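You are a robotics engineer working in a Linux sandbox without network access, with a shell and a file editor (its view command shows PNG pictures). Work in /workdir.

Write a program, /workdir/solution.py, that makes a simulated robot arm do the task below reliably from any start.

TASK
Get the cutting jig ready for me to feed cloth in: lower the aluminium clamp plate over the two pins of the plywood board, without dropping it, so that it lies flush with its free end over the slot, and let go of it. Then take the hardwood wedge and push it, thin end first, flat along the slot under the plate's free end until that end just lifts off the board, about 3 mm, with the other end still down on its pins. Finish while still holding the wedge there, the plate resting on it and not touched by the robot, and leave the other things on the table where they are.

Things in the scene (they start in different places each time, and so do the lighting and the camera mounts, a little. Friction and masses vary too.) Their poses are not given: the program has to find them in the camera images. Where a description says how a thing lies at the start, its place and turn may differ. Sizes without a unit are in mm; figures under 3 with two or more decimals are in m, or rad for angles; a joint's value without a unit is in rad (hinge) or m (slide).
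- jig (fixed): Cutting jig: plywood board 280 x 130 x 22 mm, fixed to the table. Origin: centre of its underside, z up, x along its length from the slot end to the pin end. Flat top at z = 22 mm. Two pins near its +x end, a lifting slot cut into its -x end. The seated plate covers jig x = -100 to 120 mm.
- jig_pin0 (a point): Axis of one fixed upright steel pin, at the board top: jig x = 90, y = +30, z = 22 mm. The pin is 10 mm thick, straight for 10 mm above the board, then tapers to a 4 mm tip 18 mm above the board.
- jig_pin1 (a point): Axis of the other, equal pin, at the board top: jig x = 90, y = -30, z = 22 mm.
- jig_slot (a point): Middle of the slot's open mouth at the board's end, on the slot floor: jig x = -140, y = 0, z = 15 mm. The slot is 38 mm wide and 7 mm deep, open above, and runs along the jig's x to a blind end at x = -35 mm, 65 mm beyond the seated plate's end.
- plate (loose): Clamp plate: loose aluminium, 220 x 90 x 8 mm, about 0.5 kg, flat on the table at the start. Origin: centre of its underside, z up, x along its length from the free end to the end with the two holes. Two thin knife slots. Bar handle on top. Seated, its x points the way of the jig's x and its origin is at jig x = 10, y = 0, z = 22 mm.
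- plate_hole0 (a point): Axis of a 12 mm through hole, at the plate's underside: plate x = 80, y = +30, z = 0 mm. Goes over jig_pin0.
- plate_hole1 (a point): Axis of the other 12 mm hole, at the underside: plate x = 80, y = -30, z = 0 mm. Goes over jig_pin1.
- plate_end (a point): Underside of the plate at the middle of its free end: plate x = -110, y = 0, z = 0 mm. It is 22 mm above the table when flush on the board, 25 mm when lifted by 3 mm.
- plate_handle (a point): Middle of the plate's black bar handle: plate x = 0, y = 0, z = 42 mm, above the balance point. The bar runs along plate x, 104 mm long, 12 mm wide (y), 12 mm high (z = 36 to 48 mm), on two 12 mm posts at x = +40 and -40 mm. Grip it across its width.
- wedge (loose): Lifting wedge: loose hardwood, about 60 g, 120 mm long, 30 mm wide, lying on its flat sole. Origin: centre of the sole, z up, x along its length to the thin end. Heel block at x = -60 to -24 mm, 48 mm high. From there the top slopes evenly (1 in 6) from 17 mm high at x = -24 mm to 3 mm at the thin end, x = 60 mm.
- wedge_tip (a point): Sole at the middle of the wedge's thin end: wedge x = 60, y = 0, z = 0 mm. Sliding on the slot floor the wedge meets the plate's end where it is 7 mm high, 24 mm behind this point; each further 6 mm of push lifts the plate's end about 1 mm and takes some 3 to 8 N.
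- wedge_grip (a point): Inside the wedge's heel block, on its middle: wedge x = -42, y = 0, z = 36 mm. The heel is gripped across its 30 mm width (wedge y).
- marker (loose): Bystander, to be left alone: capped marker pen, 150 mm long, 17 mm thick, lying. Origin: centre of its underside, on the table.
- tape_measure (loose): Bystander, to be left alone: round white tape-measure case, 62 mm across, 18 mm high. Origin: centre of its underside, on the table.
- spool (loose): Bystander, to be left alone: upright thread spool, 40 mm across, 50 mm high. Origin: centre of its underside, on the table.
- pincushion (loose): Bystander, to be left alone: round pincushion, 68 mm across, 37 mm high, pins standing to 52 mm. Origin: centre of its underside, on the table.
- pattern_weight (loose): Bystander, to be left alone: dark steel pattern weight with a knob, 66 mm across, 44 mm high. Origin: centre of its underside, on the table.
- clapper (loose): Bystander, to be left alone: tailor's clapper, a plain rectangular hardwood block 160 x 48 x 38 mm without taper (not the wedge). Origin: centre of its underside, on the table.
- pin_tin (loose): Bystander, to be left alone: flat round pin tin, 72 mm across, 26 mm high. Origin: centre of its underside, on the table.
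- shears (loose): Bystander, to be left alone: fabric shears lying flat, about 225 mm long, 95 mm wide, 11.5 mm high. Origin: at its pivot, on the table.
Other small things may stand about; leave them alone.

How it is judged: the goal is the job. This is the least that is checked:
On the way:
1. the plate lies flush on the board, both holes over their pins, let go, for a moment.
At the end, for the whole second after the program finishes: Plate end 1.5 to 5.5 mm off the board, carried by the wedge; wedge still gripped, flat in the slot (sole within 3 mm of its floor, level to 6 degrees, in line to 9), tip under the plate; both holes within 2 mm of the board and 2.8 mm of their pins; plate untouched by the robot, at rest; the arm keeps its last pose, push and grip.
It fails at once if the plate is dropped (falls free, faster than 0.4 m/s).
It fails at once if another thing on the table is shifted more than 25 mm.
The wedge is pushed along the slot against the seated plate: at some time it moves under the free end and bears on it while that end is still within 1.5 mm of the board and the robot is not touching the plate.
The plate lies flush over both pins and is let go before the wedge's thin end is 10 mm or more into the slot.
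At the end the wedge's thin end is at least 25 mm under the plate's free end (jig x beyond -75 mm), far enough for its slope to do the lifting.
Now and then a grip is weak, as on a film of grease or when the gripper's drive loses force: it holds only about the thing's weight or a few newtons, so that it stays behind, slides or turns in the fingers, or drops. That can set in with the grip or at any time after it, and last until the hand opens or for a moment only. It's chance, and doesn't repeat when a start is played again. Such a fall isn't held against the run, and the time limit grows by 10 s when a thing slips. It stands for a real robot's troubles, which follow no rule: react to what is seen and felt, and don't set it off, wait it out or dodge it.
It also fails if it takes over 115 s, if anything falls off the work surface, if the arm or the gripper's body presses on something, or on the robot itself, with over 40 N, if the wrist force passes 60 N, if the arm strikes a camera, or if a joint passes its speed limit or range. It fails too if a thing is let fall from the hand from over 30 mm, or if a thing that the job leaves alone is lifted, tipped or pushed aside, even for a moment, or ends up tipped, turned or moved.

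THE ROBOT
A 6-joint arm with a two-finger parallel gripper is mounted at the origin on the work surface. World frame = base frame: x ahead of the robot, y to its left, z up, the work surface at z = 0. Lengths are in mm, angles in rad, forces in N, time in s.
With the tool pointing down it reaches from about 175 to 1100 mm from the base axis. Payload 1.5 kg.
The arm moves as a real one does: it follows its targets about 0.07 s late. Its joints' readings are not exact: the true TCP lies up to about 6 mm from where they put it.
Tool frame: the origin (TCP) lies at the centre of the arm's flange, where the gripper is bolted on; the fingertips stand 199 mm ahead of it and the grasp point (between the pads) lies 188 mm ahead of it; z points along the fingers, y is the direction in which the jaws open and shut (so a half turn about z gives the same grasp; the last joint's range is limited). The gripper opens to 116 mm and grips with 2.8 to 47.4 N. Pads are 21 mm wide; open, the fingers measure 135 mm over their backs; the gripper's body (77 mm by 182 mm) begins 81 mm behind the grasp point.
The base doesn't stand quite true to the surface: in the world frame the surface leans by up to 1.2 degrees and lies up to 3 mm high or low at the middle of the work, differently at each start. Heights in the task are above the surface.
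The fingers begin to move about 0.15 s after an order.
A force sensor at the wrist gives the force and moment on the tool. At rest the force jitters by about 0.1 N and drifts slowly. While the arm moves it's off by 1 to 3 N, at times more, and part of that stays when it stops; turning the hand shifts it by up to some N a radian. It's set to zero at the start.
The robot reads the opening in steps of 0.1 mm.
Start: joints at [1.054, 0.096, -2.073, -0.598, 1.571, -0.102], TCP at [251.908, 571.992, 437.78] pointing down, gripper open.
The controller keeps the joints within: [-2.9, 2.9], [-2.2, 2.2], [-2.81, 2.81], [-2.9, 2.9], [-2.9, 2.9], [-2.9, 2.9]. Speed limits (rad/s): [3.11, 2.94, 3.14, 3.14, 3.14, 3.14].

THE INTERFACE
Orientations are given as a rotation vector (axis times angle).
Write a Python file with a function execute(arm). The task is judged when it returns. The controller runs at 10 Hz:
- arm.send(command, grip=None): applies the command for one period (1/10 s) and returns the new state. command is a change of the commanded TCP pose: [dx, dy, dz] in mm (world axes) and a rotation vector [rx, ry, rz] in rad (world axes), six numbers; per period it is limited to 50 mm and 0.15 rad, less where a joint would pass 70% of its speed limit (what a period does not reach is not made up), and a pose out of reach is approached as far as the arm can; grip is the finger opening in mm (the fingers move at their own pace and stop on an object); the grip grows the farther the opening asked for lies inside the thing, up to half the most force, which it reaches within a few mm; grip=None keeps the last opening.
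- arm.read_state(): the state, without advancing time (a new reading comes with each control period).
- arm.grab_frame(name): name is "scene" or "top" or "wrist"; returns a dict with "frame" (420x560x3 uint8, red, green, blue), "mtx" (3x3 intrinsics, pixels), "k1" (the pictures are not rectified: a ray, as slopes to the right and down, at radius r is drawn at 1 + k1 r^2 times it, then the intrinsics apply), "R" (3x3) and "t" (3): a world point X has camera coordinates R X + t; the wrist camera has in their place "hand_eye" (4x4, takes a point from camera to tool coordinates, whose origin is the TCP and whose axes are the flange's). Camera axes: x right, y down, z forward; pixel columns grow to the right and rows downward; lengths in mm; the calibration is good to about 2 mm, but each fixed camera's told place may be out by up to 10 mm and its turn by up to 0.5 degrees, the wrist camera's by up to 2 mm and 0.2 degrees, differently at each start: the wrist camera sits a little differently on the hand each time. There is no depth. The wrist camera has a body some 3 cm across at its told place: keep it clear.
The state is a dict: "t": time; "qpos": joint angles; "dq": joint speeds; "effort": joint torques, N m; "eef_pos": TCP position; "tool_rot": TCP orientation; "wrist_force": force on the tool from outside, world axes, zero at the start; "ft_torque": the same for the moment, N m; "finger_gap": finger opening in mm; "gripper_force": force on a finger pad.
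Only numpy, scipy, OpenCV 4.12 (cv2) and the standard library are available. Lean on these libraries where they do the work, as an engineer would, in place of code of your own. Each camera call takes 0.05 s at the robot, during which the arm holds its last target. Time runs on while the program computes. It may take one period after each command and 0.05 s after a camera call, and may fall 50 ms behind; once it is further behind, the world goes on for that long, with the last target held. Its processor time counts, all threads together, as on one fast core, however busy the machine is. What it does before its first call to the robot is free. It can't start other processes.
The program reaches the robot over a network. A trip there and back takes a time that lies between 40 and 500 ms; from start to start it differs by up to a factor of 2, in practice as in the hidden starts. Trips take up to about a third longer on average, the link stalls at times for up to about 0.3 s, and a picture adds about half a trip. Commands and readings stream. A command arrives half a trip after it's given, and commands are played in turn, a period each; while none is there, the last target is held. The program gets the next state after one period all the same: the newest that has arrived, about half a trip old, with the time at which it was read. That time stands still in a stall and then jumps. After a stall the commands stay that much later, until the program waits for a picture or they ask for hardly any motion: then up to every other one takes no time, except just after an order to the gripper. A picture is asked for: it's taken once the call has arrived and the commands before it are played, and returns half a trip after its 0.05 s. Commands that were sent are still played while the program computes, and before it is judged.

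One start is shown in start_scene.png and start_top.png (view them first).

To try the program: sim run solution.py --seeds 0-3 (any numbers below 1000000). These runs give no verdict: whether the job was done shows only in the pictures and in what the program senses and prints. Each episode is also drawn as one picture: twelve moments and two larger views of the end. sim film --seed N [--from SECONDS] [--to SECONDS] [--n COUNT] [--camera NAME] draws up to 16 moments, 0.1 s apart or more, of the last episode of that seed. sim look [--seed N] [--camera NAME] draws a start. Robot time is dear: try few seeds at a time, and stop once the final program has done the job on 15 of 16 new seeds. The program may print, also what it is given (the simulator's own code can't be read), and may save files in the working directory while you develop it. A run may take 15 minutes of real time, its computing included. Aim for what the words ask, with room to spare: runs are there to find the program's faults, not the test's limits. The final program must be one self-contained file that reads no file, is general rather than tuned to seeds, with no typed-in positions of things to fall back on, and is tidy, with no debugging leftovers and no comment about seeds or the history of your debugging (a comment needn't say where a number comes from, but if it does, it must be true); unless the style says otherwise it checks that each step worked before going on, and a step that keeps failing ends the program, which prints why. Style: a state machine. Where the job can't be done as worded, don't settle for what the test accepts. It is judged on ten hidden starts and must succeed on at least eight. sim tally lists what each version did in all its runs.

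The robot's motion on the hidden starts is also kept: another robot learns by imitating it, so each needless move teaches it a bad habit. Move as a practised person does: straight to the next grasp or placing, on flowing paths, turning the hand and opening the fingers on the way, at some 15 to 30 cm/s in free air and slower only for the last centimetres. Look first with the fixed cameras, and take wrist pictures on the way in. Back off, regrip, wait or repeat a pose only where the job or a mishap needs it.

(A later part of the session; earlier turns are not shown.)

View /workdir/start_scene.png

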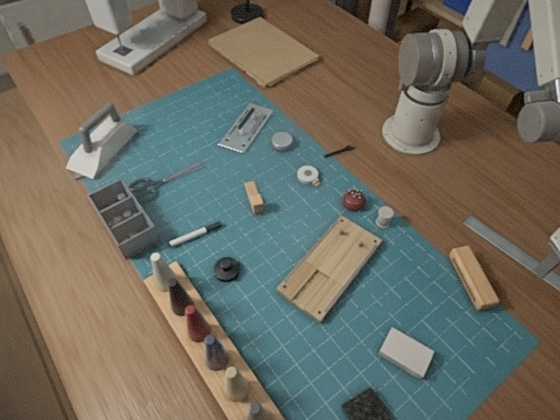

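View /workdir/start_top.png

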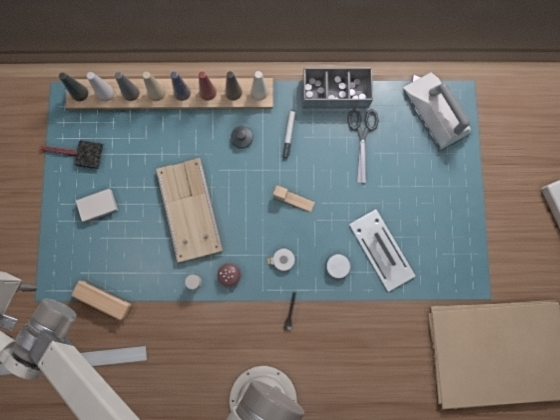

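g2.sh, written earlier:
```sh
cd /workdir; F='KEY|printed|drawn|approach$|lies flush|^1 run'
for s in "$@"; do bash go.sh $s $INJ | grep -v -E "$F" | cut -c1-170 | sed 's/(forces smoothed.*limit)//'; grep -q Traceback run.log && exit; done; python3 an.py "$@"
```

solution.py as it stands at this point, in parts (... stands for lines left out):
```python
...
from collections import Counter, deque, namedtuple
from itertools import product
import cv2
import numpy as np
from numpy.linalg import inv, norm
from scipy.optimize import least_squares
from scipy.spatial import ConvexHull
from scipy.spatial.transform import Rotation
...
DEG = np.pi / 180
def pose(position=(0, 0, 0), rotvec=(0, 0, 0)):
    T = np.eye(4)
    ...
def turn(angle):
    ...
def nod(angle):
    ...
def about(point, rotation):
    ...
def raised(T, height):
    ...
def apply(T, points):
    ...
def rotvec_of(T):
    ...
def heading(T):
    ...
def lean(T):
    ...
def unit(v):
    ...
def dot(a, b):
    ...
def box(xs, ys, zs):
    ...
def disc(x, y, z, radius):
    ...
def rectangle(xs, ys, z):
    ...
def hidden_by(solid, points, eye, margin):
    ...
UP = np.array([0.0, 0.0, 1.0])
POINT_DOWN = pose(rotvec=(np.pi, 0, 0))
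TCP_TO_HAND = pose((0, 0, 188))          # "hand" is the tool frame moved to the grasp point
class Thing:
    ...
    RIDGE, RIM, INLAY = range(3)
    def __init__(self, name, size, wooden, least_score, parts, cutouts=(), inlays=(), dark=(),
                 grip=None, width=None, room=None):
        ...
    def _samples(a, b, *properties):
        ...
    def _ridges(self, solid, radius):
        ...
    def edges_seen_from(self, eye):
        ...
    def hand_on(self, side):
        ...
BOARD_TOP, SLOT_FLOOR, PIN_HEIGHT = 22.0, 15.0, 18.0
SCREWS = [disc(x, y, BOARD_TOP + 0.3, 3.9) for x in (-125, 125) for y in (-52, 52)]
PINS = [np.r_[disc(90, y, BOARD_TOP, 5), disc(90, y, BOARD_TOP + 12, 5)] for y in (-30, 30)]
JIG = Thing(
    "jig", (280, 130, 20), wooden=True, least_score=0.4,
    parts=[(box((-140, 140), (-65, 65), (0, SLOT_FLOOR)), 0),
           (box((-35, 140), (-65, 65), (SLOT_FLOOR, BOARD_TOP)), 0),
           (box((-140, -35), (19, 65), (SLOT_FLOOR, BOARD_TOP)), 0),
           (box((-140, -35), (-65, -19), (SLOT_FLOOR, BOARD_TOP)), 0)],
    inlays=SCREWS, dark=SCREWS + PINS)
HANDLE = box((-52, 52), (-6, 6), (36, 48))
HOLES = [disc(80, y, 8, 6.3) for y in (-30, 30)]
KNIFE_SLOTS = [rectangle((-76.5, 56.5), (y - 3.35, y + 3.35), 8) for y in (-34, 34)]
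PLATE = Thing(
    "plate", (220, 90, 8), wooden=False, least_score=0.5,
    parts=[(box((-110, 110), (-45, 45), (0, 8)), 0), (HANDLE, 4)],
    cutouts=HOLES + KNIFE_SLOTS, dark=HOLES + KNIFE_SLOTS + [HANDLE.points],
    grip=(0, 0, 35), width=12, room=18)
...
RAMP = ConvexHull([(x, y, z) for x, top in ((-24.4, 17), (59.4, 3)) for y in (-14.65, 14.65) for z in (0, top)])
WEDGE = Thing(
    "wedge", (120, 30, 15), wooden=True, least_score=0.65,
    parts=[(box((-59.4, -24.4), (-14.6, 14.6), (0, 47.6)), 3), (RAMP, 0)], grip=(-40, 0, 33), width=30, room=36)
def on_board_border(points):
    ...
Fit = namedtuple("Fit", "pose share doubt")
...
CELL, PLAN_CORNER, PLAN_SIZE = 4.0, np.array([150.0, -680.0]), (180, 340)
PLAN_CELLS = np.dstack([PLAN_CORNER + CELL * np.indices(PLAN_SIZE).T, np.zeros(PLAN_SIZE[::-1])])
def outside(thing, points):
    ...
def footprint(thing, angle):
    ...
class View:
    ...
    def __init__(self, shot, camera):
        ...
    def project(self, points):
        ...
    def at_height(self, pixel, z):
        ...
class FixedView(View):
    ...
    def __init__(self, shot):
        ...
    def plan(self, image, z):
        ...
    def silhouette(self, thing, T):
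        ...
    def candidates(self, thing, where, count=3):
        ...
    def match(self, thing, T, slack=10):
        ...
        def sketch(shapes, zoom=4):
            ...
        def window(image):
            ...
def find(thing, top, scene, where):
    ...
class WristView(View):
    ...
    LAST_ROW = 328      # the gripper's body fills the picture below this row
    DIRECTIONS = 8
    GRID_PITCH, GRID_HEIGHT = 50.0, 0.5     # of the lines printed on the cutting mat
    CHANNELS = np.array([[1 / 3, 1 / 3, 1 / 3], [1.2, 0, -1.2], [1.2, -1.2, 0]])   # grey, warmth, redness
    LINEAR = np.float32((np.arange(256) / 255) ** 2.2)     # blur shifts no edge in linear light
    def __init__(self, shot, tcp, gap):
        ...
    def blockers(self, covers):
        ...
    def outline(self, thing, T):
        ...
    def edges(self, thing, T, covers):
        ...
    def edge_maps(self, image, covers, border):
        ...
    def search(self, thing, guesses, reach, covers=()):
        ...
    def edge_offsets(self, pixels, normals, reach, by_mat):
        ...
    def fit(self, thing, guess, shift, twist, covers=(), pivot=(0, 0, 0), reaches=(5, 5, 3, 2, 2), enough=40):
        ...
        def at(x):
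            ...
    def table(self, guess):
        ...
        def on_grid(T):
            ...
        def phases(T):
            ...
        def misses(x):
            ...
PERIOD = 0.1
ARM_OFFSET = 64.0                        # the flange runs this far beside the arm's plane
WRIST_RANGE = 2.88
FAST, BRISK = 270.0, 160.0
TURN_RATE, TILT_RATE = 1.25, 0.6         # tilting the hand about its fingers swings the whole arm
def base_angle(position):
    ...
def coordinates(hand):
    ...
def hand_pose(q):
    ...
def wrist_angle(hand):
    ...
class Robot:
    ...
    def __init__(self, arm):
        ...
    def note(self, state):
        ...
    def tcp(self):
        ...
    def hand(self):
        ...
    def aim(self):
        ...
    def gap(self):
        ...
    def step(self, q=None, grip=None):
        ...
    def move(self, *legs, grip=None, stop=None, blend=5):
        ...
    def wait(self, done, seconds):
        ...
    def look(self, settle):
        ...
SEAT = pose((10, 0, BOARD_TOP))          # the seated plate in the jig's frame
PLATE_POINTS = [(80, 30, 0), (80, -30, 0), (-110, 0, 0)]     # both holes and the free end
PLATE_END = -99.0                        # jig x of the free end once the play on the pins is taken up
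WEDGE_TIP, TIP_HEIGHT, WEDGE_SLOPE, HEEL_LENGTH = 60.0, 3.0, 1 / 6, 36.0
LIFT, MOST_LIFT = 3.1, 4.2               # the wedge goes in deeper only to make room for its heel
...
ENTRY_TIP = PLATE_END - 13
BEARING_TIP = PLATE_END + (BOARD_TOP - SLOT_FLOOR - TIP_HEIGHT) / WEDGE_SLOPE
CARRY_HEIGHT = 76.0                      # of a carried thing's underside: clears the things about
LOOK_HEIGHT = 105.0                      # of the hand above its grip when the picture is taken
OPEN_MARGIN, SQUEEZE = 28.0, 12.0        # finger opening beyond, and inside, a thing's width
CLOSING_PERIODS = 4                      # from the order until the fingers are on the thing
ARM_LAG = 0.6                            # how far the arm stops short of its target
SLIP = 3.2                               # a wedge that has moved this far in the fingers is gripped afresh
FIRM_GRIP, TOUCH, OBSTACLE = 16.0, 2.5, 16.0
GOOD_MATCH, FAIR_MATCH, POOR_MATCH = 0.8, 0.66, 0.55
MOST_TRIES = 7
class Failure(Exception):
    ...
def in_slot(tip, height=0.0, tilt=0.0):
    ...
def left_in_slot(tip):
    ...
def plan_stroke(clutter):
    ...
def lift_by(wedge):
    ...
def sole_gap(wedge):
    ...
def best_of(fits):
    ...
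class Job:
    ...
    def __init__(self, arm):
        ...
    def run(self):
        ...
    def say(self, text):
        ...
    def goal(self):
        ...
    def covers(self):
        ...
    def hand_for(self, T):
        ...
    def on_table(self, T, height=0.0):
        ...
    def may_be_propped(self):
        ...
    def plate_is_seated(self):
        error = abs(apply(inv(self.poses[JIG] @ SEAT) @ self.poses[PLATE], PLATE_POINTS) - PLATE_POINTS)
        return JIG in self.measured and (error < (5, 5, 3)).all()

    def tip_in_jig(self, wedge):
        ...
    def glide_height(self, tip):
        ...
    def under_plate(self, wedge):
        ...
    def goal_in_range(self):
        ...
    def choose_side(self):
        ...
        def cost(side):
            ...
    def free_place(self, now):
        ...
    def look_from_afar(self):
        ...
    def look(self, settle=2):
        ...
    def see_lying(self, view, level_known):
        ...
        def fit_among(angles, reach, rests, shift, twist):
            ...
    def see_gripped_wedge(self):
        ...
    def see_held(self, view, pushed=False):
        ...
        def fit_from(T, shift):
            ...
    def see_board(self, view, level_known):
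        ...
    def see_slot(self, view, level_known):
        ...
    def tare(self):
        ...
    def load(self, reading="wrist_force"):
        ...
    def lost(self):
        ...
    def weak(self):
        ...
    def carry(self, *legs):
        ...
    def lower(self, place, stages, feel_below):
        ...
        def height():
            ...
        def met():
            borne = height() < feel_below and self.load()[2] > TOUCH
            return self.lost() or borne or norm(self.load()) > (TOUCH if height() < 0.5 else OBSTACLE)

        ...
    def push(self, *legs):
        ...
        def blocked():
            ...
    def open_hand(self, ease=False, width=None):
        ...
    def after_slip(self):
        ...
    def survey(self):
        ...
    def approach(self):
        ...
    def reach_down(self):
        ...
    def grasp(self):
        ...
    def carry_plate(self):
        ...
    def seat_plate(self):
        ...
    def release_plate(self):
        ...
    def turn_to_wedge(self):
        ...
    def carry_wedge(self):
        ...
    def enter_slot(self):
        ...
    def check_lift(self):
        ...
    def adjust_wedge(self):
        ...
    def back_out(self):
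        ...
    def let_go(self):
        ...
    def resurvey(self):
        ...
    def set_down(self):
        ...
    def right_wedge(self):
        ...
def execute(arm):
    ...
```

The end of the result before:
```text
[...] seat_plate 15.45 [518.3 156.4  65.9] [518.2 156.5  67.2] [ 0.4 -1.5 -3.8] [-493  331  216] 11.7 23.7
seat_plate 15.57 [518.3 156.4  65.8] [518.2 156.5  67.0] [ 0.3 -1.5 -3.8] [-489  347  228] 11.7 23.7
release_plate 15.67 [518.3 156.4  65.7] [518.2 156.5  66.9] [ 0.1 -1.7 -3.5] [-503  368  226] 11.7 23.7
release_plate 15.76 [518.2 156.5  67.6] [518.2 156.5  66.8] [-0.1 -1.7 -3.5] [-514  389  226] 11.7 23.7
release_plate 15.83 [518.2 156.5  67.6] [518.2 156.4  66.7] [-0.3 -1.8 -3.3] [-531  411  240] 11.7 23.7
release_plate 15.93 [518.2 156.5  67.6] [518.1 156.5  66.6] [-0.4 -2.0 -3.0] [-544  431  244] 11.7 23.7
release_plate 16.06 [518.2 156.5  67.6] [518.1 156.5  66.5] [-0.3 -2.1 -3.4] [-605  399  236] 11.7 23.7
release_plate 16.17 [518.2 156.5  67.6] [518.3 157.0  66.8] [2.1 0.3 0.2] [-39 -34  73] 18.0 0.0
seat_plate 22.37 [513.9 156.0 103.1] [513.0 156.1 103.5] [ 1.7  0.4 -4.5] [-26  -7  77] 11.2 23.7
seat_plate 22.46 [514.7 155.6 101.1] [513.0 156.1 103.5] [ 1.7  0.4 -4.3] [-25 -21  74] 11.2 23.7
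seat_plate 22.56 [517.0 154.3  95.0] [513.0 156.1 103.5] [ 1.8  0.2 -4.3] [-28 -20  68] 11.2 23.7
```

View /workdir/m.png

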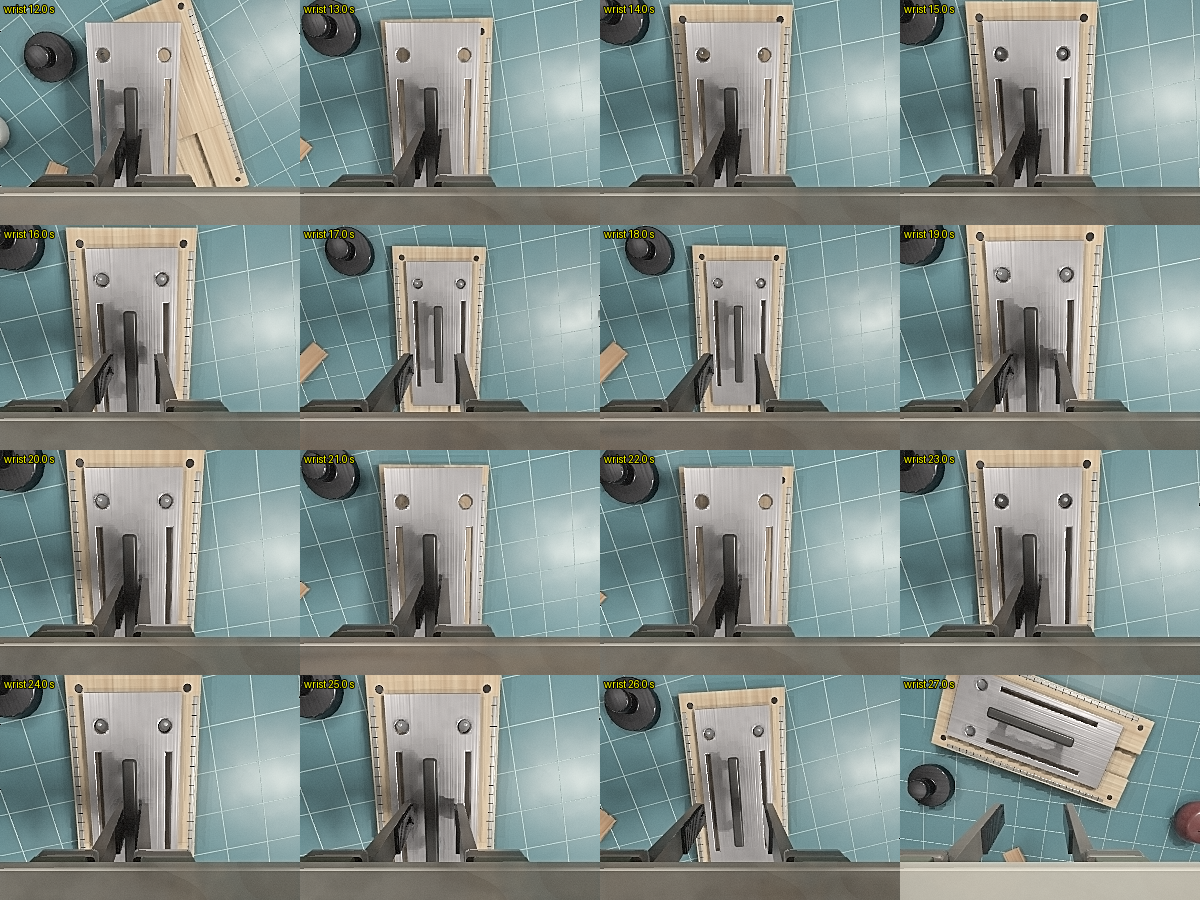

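```bash
cd /workdir && python3 - <<'E'
import pickle,glob,os
from solution import *
np.set_printoptions(precision=1,suppress=True,linewidth=200)
for fn in sorted(glob.glob('data/r*.pkl'),key=os.path.getmtime)[-24:]:
    L,S,F=pickle.load(open(fn,'rb'))
    i=min(k for k,s in enumerate(S) if s[3]=='release_plate')-1;st=S[i][2];hand=pose(st['eef_pos'],st['tool_rot'])@TCP_TO_HAND
    b=lambda n,i:max([f for f in F if f[0]==i and f[1]==n],key=lambda f:f[3][1])
    held=inv(hand)@b('plate',i)[3][0];goal=b('jig',i)[3][0]@SEAT;d=inv([f for f in F if f[0]==i][0][2])@b('plate',i)[3][0]
    R=[(t,q,s) for t,q,s in L if t in('seat_plate','release_plate') and st['t']-.1<s['t']<S[i+1][2]['t']]
    h=np.array([(inv(goal)@pose(s['eef_pos'],s['tool_rot'])@TCP_TO_HAND@held)[2,3] for t,q,s in R]);f=np.array([s['wrist_force'] for t,q,s in R])
    k=h.argmin();r=inv(goal)@b('plate',i+1)[3][0]
    print(fn[6:-4],held[0,0]>0,'inhand dz %.1f pitch %.1f | lowest %.1f'%(d[2,3],rotvec_of(d)[1]/DEG,h[k]),f[k],'| released',apply(r,PLATE_POINTS)[:,2],abs(apply(r,PLATE_POINTS)-PLATE_POINTS)[:,:2].max().round(1))
E
```

```text
181 False inhand dz 0.9 pitch -0.3 | lowest 0.3 [-13.6  -1.4   8.8] | released [ 1.6  1.5 -0.5] 1.5
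15 False inhand dz -0.1 pitch -0.3 | lowest -0.6 [-9.5  0.8  3.6] | released [ 0.8  0.5 -0. ] 0.2
17 True inhand dz 0.6 pitch -0.2 | lowest -0.4 [-11.5  -9.4  11.8] | released [-0.1 -0.  -0.5] 1.8
18 False inhand dz -0.7 pitch 0.4 | lowest -1.0 [-8.9 -3.3  1.4] | released [-0.8 -0.9  0.5] 0.3
20 False inhand dz -0.7 pitch 0.2 | lowest -0.5 [-4.8 -2.  -2.7] | released [-1.7 -1.9 -1.2] 0.8
21 False inhand dz -1.4 pitch -0.0 | lowest 0.3 [-7.2 -4.9 -0.7] | released [-2.  -1.7 -0. ] 0.8
22 False inhand dz -0.6 pitch -0.1 | lowest -0.1 [-12.   -2.7   6.4] | released [-0.1 -0.4  0.2] 1.0
23 False inhand dz -0.5 pitch 0.1 | lowest -0.3 [-10.2  -2.3  -0.2] | released [-0.9 -1.5 -0.7] 1.0
129 True inhand dz -0.2 pitch -0.1 | lowest -0.6 [ 0.1  1.4 -0.3] | released [0.4 0.3 0.3] 0.3
184 False inhand dz -0.0 pitch 0.0 | lowest 0.1 [-6.5  0.  -1.9] | released [0.4 0.  1. ] 0.1
30 False inhand dz 0.2 pitch -0.1 | lowest -0.5 [-17.2  -4.2  13.1] | released [ 1.3  1.2 -0.2] 0.8
31 False inhand dz -0.5 pitch 0.0 | lowest 0.2 [-8.5 -7.6  0.8] | released [-0.3 -0.5 -0.3] 1.1
33 False inhand dz -1.1 pitch -0.3 | lowest -0.1 [-13.2  -8.2  10.2] | released [-0.7 -0.9 -1. ] 1.3
34 True inhand dz 0.2 pitch 0.1 | lowest -0.7 [-9.5 -2.9  7.2] | released [-0.1 -0.  -0. ] 0.7
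32 False inhand dz 0.5 pitch -0.5 | lowest 0.2 [-0.8  0.6 -0.3] | released [1.9 1.9 0.7] 0.5
204 True inhand dz 0.5 pitch -2.8 | lowest 0.2 [-16.1  -7.1   4.1] | released [-0.9 -0.8 -1.8] 1.8
206 False inhand dz -0.0 pitch -0.2 | lowest -0.2 [-17.6  -0.5  12.3] | released [0.7 0.6 0.4] 0.3
2200 False inhand dz 0.0 pitch 0.1 | lowest -0.3 [-10.9  -4.5   0.9] | released [-0.  -0.4 -0.6] 1.2
220 False inhand dz -0.0 pitch -0.1 | lowest -0.5 [-20.7  -6.5  18.8] | released [0.3 0.2 0.2] 0.4
228 False inhand dz 0.2 pitch 0.0 | lowest 0.7 [-7.7 -1.3 -0.5] | released [0.8 0.9 0.4] 0.8
232 True inhand dz -6.4 pitch 0.4 | lowest 0.1 [-8.9 -5.9  0.8] | released [ 1.1  1.  -0.8] 1.6
229 False inhand dz -0.4 pitch -0.0 | lowest 0.1 [-5.   0.  -3.5] | released [-0.5 -0.6  0.6] 0.4
241 True inhand dz -1.4 pitch 0.4 | lowest -0.1 [-0.3 -2.1 -3.4] | released [-2.2 -2.8 -4.9] 1.6
245 True inhand dz 0.6 pitch -1.4 | lowest 0.7 [-12.7  -7.5   5.8] | released [ 0.1 -0.1 -2.7] 0.5
```

```bash
cd /workdir && python3 - <<'E'
p=open('p3.py').read()
def rep(a,b):
    global p
    assert p.count(a)==1,a
    p=p.replace(a,b)
rep('''        error = abs(apply(inv(self.poses[JIG] @ SEAT) @ self.poses[PLATE], PLATE_POINTS) - PLATE_POINTS)
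        return JIG in self.measured and (error < (5, 5, 3)).all()
''','''        """Whether the holes are at the pins and no part stands proud, to within the camera's error."""
        error = apply(inv(self.poses[JIG] @ SEAT) @ self.poses[PLATE], PLATE_POINTS) - PLATE_POINTS
        return JIG in self.measured and abs(error[:, :2]).max() < 5 and error[:, 2].max() < 3.5
''')
rep("(TOUCH if height() < 0.5 else OBSTACLE)","(2 * TOUCH if height() < 0.5 else OBSTACLE)")
rep("(-3, 1.2)","(-4, 1.2)")
open('p3.py','w').write(p)
E
bash g2.sh 241; md5sum solution.py;  awk 'length>120{print FNR}' solution.py
```

```text
seed 241: ran (32.38 s, 0.87 s of it while the program computed)
  peaks : {'wrist_N': 5.79, 'joint_speed': 0.35}
    30.0 check_lift side 3 [45.85 -0.09  0.87  0.01  0.1  -0.  ] [ 1.03 -0.44 -2.03]
     30.9 s: done: the wedge holds the plate's end about 3.1 mm off the board
    END [-0.69  0.2   0.11 -0.01  0.1   0.04] [ 1.38 -0.36 -1.65]
241 {} q6max 2.78 []  onset 18-23 mm before end shares p0.98 p0.85 j1.00 p0.96 w0.91 w0.77 w0.80 j0.92 j0.93 w0.89
87f44baa870d02953dde8be59c48cdcc  solution.py
```

```bash
cd /workdir && rm -f final.log; for r in 250-253 254-257; do sim run solution.py --seeds $r | tee -a final.log | sed 's/(forces smoothed.*limit)//' | grep -v -E "printed|lies flush over|drawn"; done
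```

```text
seed 250: ran (30.57 s, 0.73 s of it while the program computed)
  peaks : {'wrist_N': 5.45, 'joint_speed': 0.39}
     29.1 s: done: the wedge holds the plate's end about 3.2 mm off the board
seed 251: ran (28.17 s, 0.74 s of it while the program computed)
  peaks : {'wrist_N': 13.48, 'joint_speed': 0.24}
     26.6 s: done: the wedge holds the plate's end about 3.2 mm off the board
seed 252: ran (29.77 s, 0.91 s of it while the program computed)
  peaks : {'wrist_N': 5.77, 'joint_speed': 0.35}
     28.3 s: done: the wedge holds the plate's end about 3.4 mm off the board
seed 253: ran (38.5 s, 0.78 s of it while the program computed)
  peaks : {'wrist_N': 8.25, 'joint_speed': 0.39}
      7.6 s: the wrist cannot turn the plate far enough in one grip
     37.0 s: done: the wedge holds the plate's end about 2.9 mm off the board
4 run
seed 254: ran (27.77 s, 0.82 s of it while the program computed)
  peaks : {'wrist_N': 8.63, 'joint_speed': 0.53}
     21.6 s: the board's end does not show past the wedge
     26.3 s: done: the wedge holds the plate's end about 4.0 mm off the board
seed 255: ran (27.92 s, 0.86 s of it while the program computed)
  peaks : {'wrist_N': 12.29, 'joint_speed': 0.21}
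     26.4 s: done: the wedge holds the plate's end about 3.3 mm off the board
seed 256: ran (28.79 s, 0.77 s of it while the program computed)
  peaks : {'wrist_N': 11.56, 'joint_speed': 0.34}
     27.3 s: done: the wedge holds the plate's end about 2.9 mm off the board
seed 257: ran (27.9 s, 0.72 s of it while the program computed)
  peaks : {'wrist_N': 10.54, 'joint_speed': 0.48}
     14.6 s: something stands behind the slot: the wedge has to start heel up and level out past it
     26.4 s: done: the wedge holds the plate's end about 2.8 mm off the board
4 run
```

```bash
cd /workdir && for r in 258-261 262-265; do sim run solution.py --seeds $r | tee -a final.log | sed 's/(forces smoothed.*limit)//' | grep -v -E "printed|lies flush over|drawn"; done; python3 - <<'E'
import cv2,glob,numpy as np
T=[]
for s in range(250,266):
    im=cv2.imread(glob.glob(f'pics/film_*_{s}.png')[0])
    t=np.hstack([im[:225,:300],im[450:675,900:],cv2.resize(im[675:,:600],(300,225),interpolation=cv2.INTER_AREA)]).copy();cv2.putText(t,str(s),(5,215),0,.7,(0,255,255),2);T.append(t)
for k,n in((0,'m.png'),(8,'m2.png')):cv2.imwrite(n,np.vstack([np.hstack(T[i:i+2]) for i in range(k,k+8,2)]))
E
```

View /workdir/m.png

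View /workdir/m2.png

```text
seed 258: ran (30.17 s, 0.72 s of it while the program computed)
  peaks : {'wrist_N': 8.69, 'joint_speed': 0.21}
     28.6 s: done: the wedge holds the plate's end about 3.5 mm off the board
seed 259: ran (27.3 s, 0.72 s of it while the program computed)
  peaks : {'wrist_N': 10.14, 'joint_speed': 0.22}
     25.8 s: done: the wedge holds the plate's end about 3.6 mm off the board
seed 260: ran (29.82 s, 0.73 s of it while the program computed)
  peaks : {'wrist_N': 10.85, 'joint_speed': 0.43}
     28.3 s: done: the wedge holds the plate's end about 3.0 mm off the board
seed 261: ran (39.21 s, 0.83 s of it while the program computed)
  peaks : {'wrist_N': 9.5, 'joint_speed': 0.39}
      7.7 s: the wrist cannot turn the plate far enough in one grip
     37.8 s: done: the wedge holds the plate's end about 3.4 mm off the board
4 run
seed 262: ran (39.08 s, 0.83 s of it while the program computed)
  peaks : {'wrist_N': 10.25, 'joint_speed': 0.39}
      7.7 s: the wrist cannot turn the plate far enough in one grip
     37.6 s: done: the wedge holds the plate's end about 3.4 mm off the board
seed 263: ran (28.35 s, 0.69 s of it while the program computed)
  peaks : {'wrist_N': 10.14, 'joint_speed': 0.22}
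     26.8 s: done: the wedge holds the plate's end about 3.1 mm off the board
seed 264: ran (29.32 s, 0.73 s of it while the program computed)
  peaks : {'wrist_N': 12.89, 'joint_speed': 0.48}
     27.8 s: done: the wedge holds the plate's end about 3.0 mm off the board
seed 265: ran (40.18 s, 0.86 s of it while the program computed)
  peaks : {'wrist_N': 9.15, 'joint_speed': 0.35}
     25.6 s: the wedge is slipping in the fingers
     38.7 s: done: the wedge holds the plate's end about 3.6 mm off the board
4 run
```

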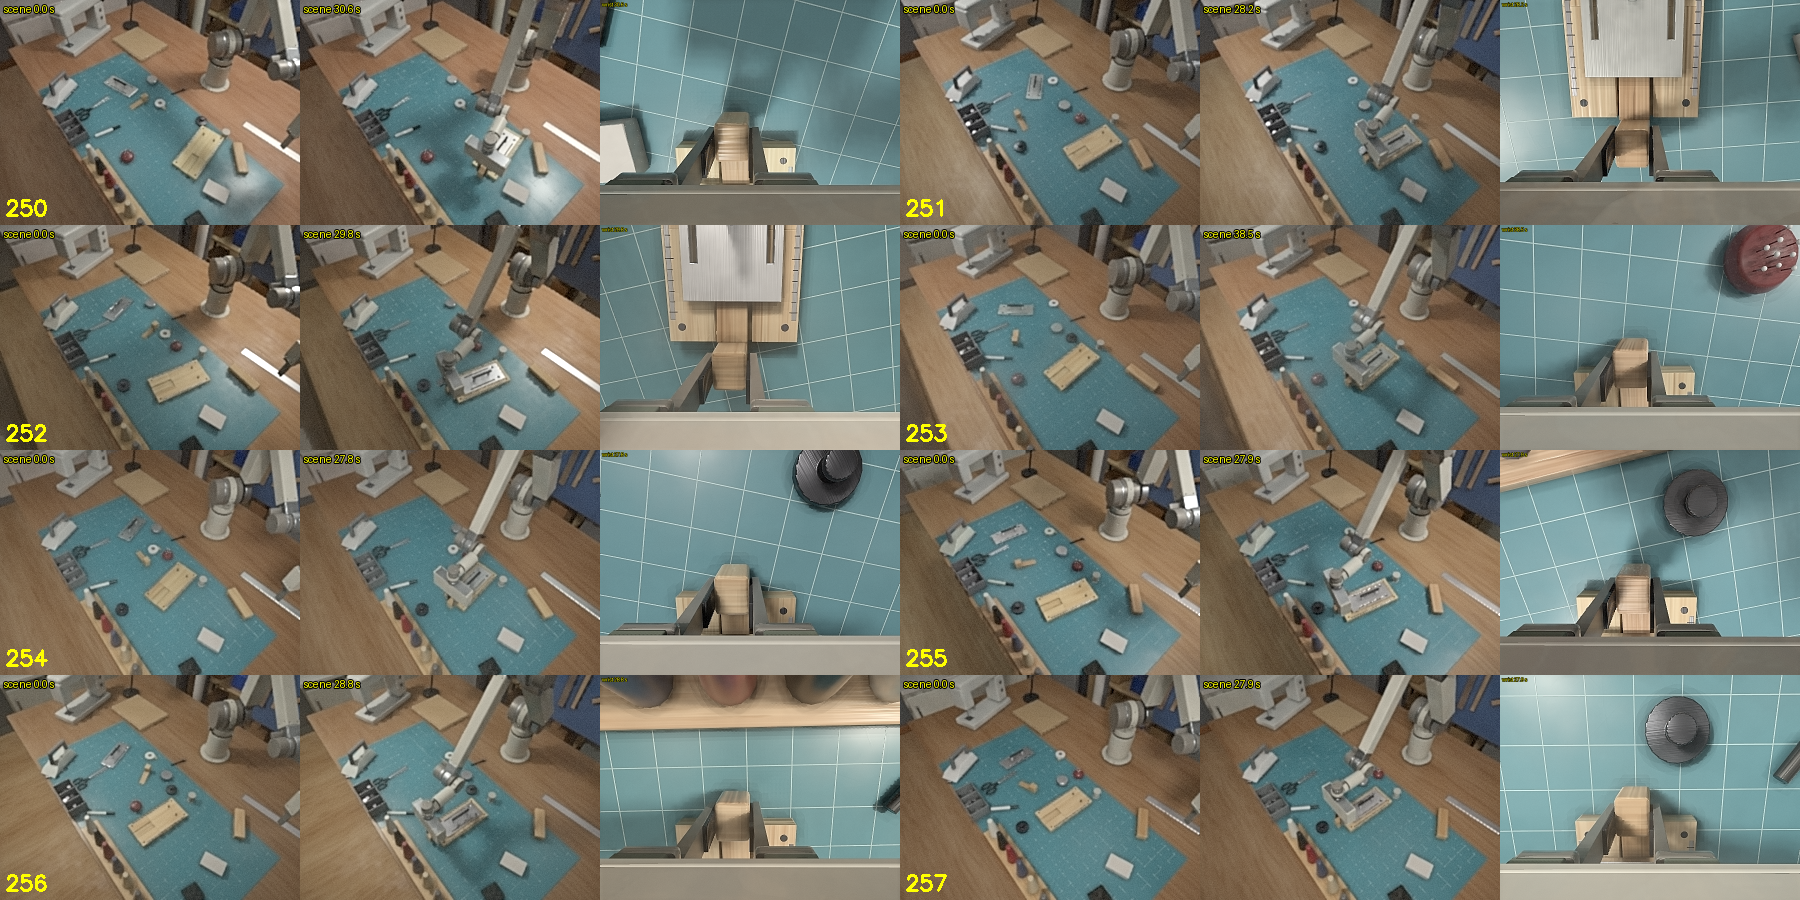

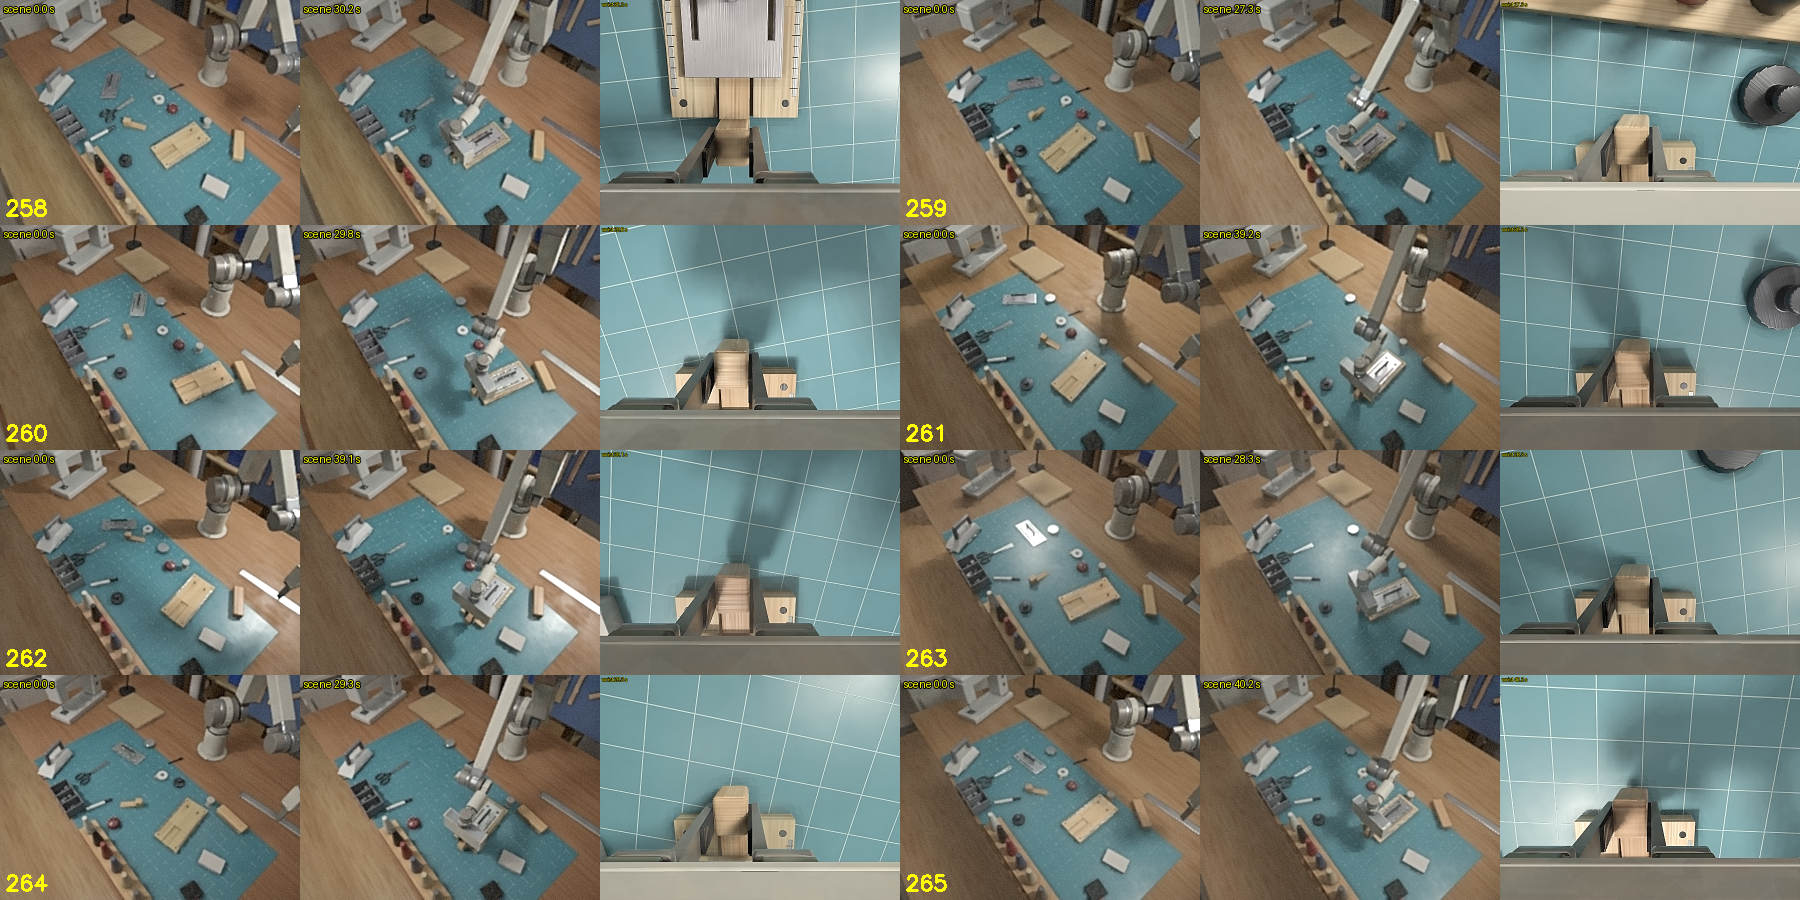

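```bash
cd /workdir && md5sum solution.py; grep -n -i -E "seed|debug|pickle|open\(|imwrite|TODO" solution.py; wc -l solution.py; sim tally | tail -22 | cut -c1-230
```

```text
87f44baa870d02953dde8be59c48cdcc  solution.py
1212 solution.py
versions 1-21: 94 runs
version 22, dev.py: 3 runs, on seeds 204,206,220; peak wrist force 21 N, highest fall 0 mm, largest shift of a thing to be left alone 0 mm
version 23, solution.py: 16 runs, on seeds 212-227; peak wrist force 56 N, highest fall 0 mm, largest shift of a thing to be left alone 0 mm
version 24, dev.py: 1 runs, on seeds 220; peak wrist force 29 N, highest fall 0 mm, largest shift of a thing to be left alone 0 mm
version 25, solution.py: 8 runs, on seeds 228-235; peak wrist force 48 N, highest fall 12 mm, largest shift of a thing to be left alone 0 mm
version 26, dev.py: 2 runs, on seeds 228-229; peak wrist force 9 N, highest fall 0 mm, largest shift of a thing to be left alone 0 mm
version 27, dev.py: 1 runs, on seeds 232; peak wrist force 24 N, highest fall 0 mm, largest shift of a thing to be left alone 0 mm
version 28, dev.py: 1 runs, on seeds 232; peak wrist force 12 N, highest fall 0 mm, largest shift of a thing to be left alone 0 mm
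version 29, dev.py: 1 runs, on seeds 229; peak wrist force 11 N, highest fall 0 mm, largest shift of a thing to be left alone 0 mm
version 30, solution.py: 8 runs, on seeds 240-247; peak wrist force 11 N, highest fall 0 mm, largest shift of a thing to be left alone 0 mm
version 31, dev.py: 2 runs, on seeds 241,245; peak wrist force 15 N, highest fall 0 mm, largest shift of a thing to be left alone 0 mm
version 32, dev.py: 1 runs, on seeds 241; peak wrist force 6 N, highest fall 0 mm, largest shift of a thing to be left alone 0 mm
version 33, solution.py as it stands: 16 runs, on seeds 250-265; peak wrist force 14 N, highest fall 0 mm, largest shift of a thing to be left alone 0 mm
```

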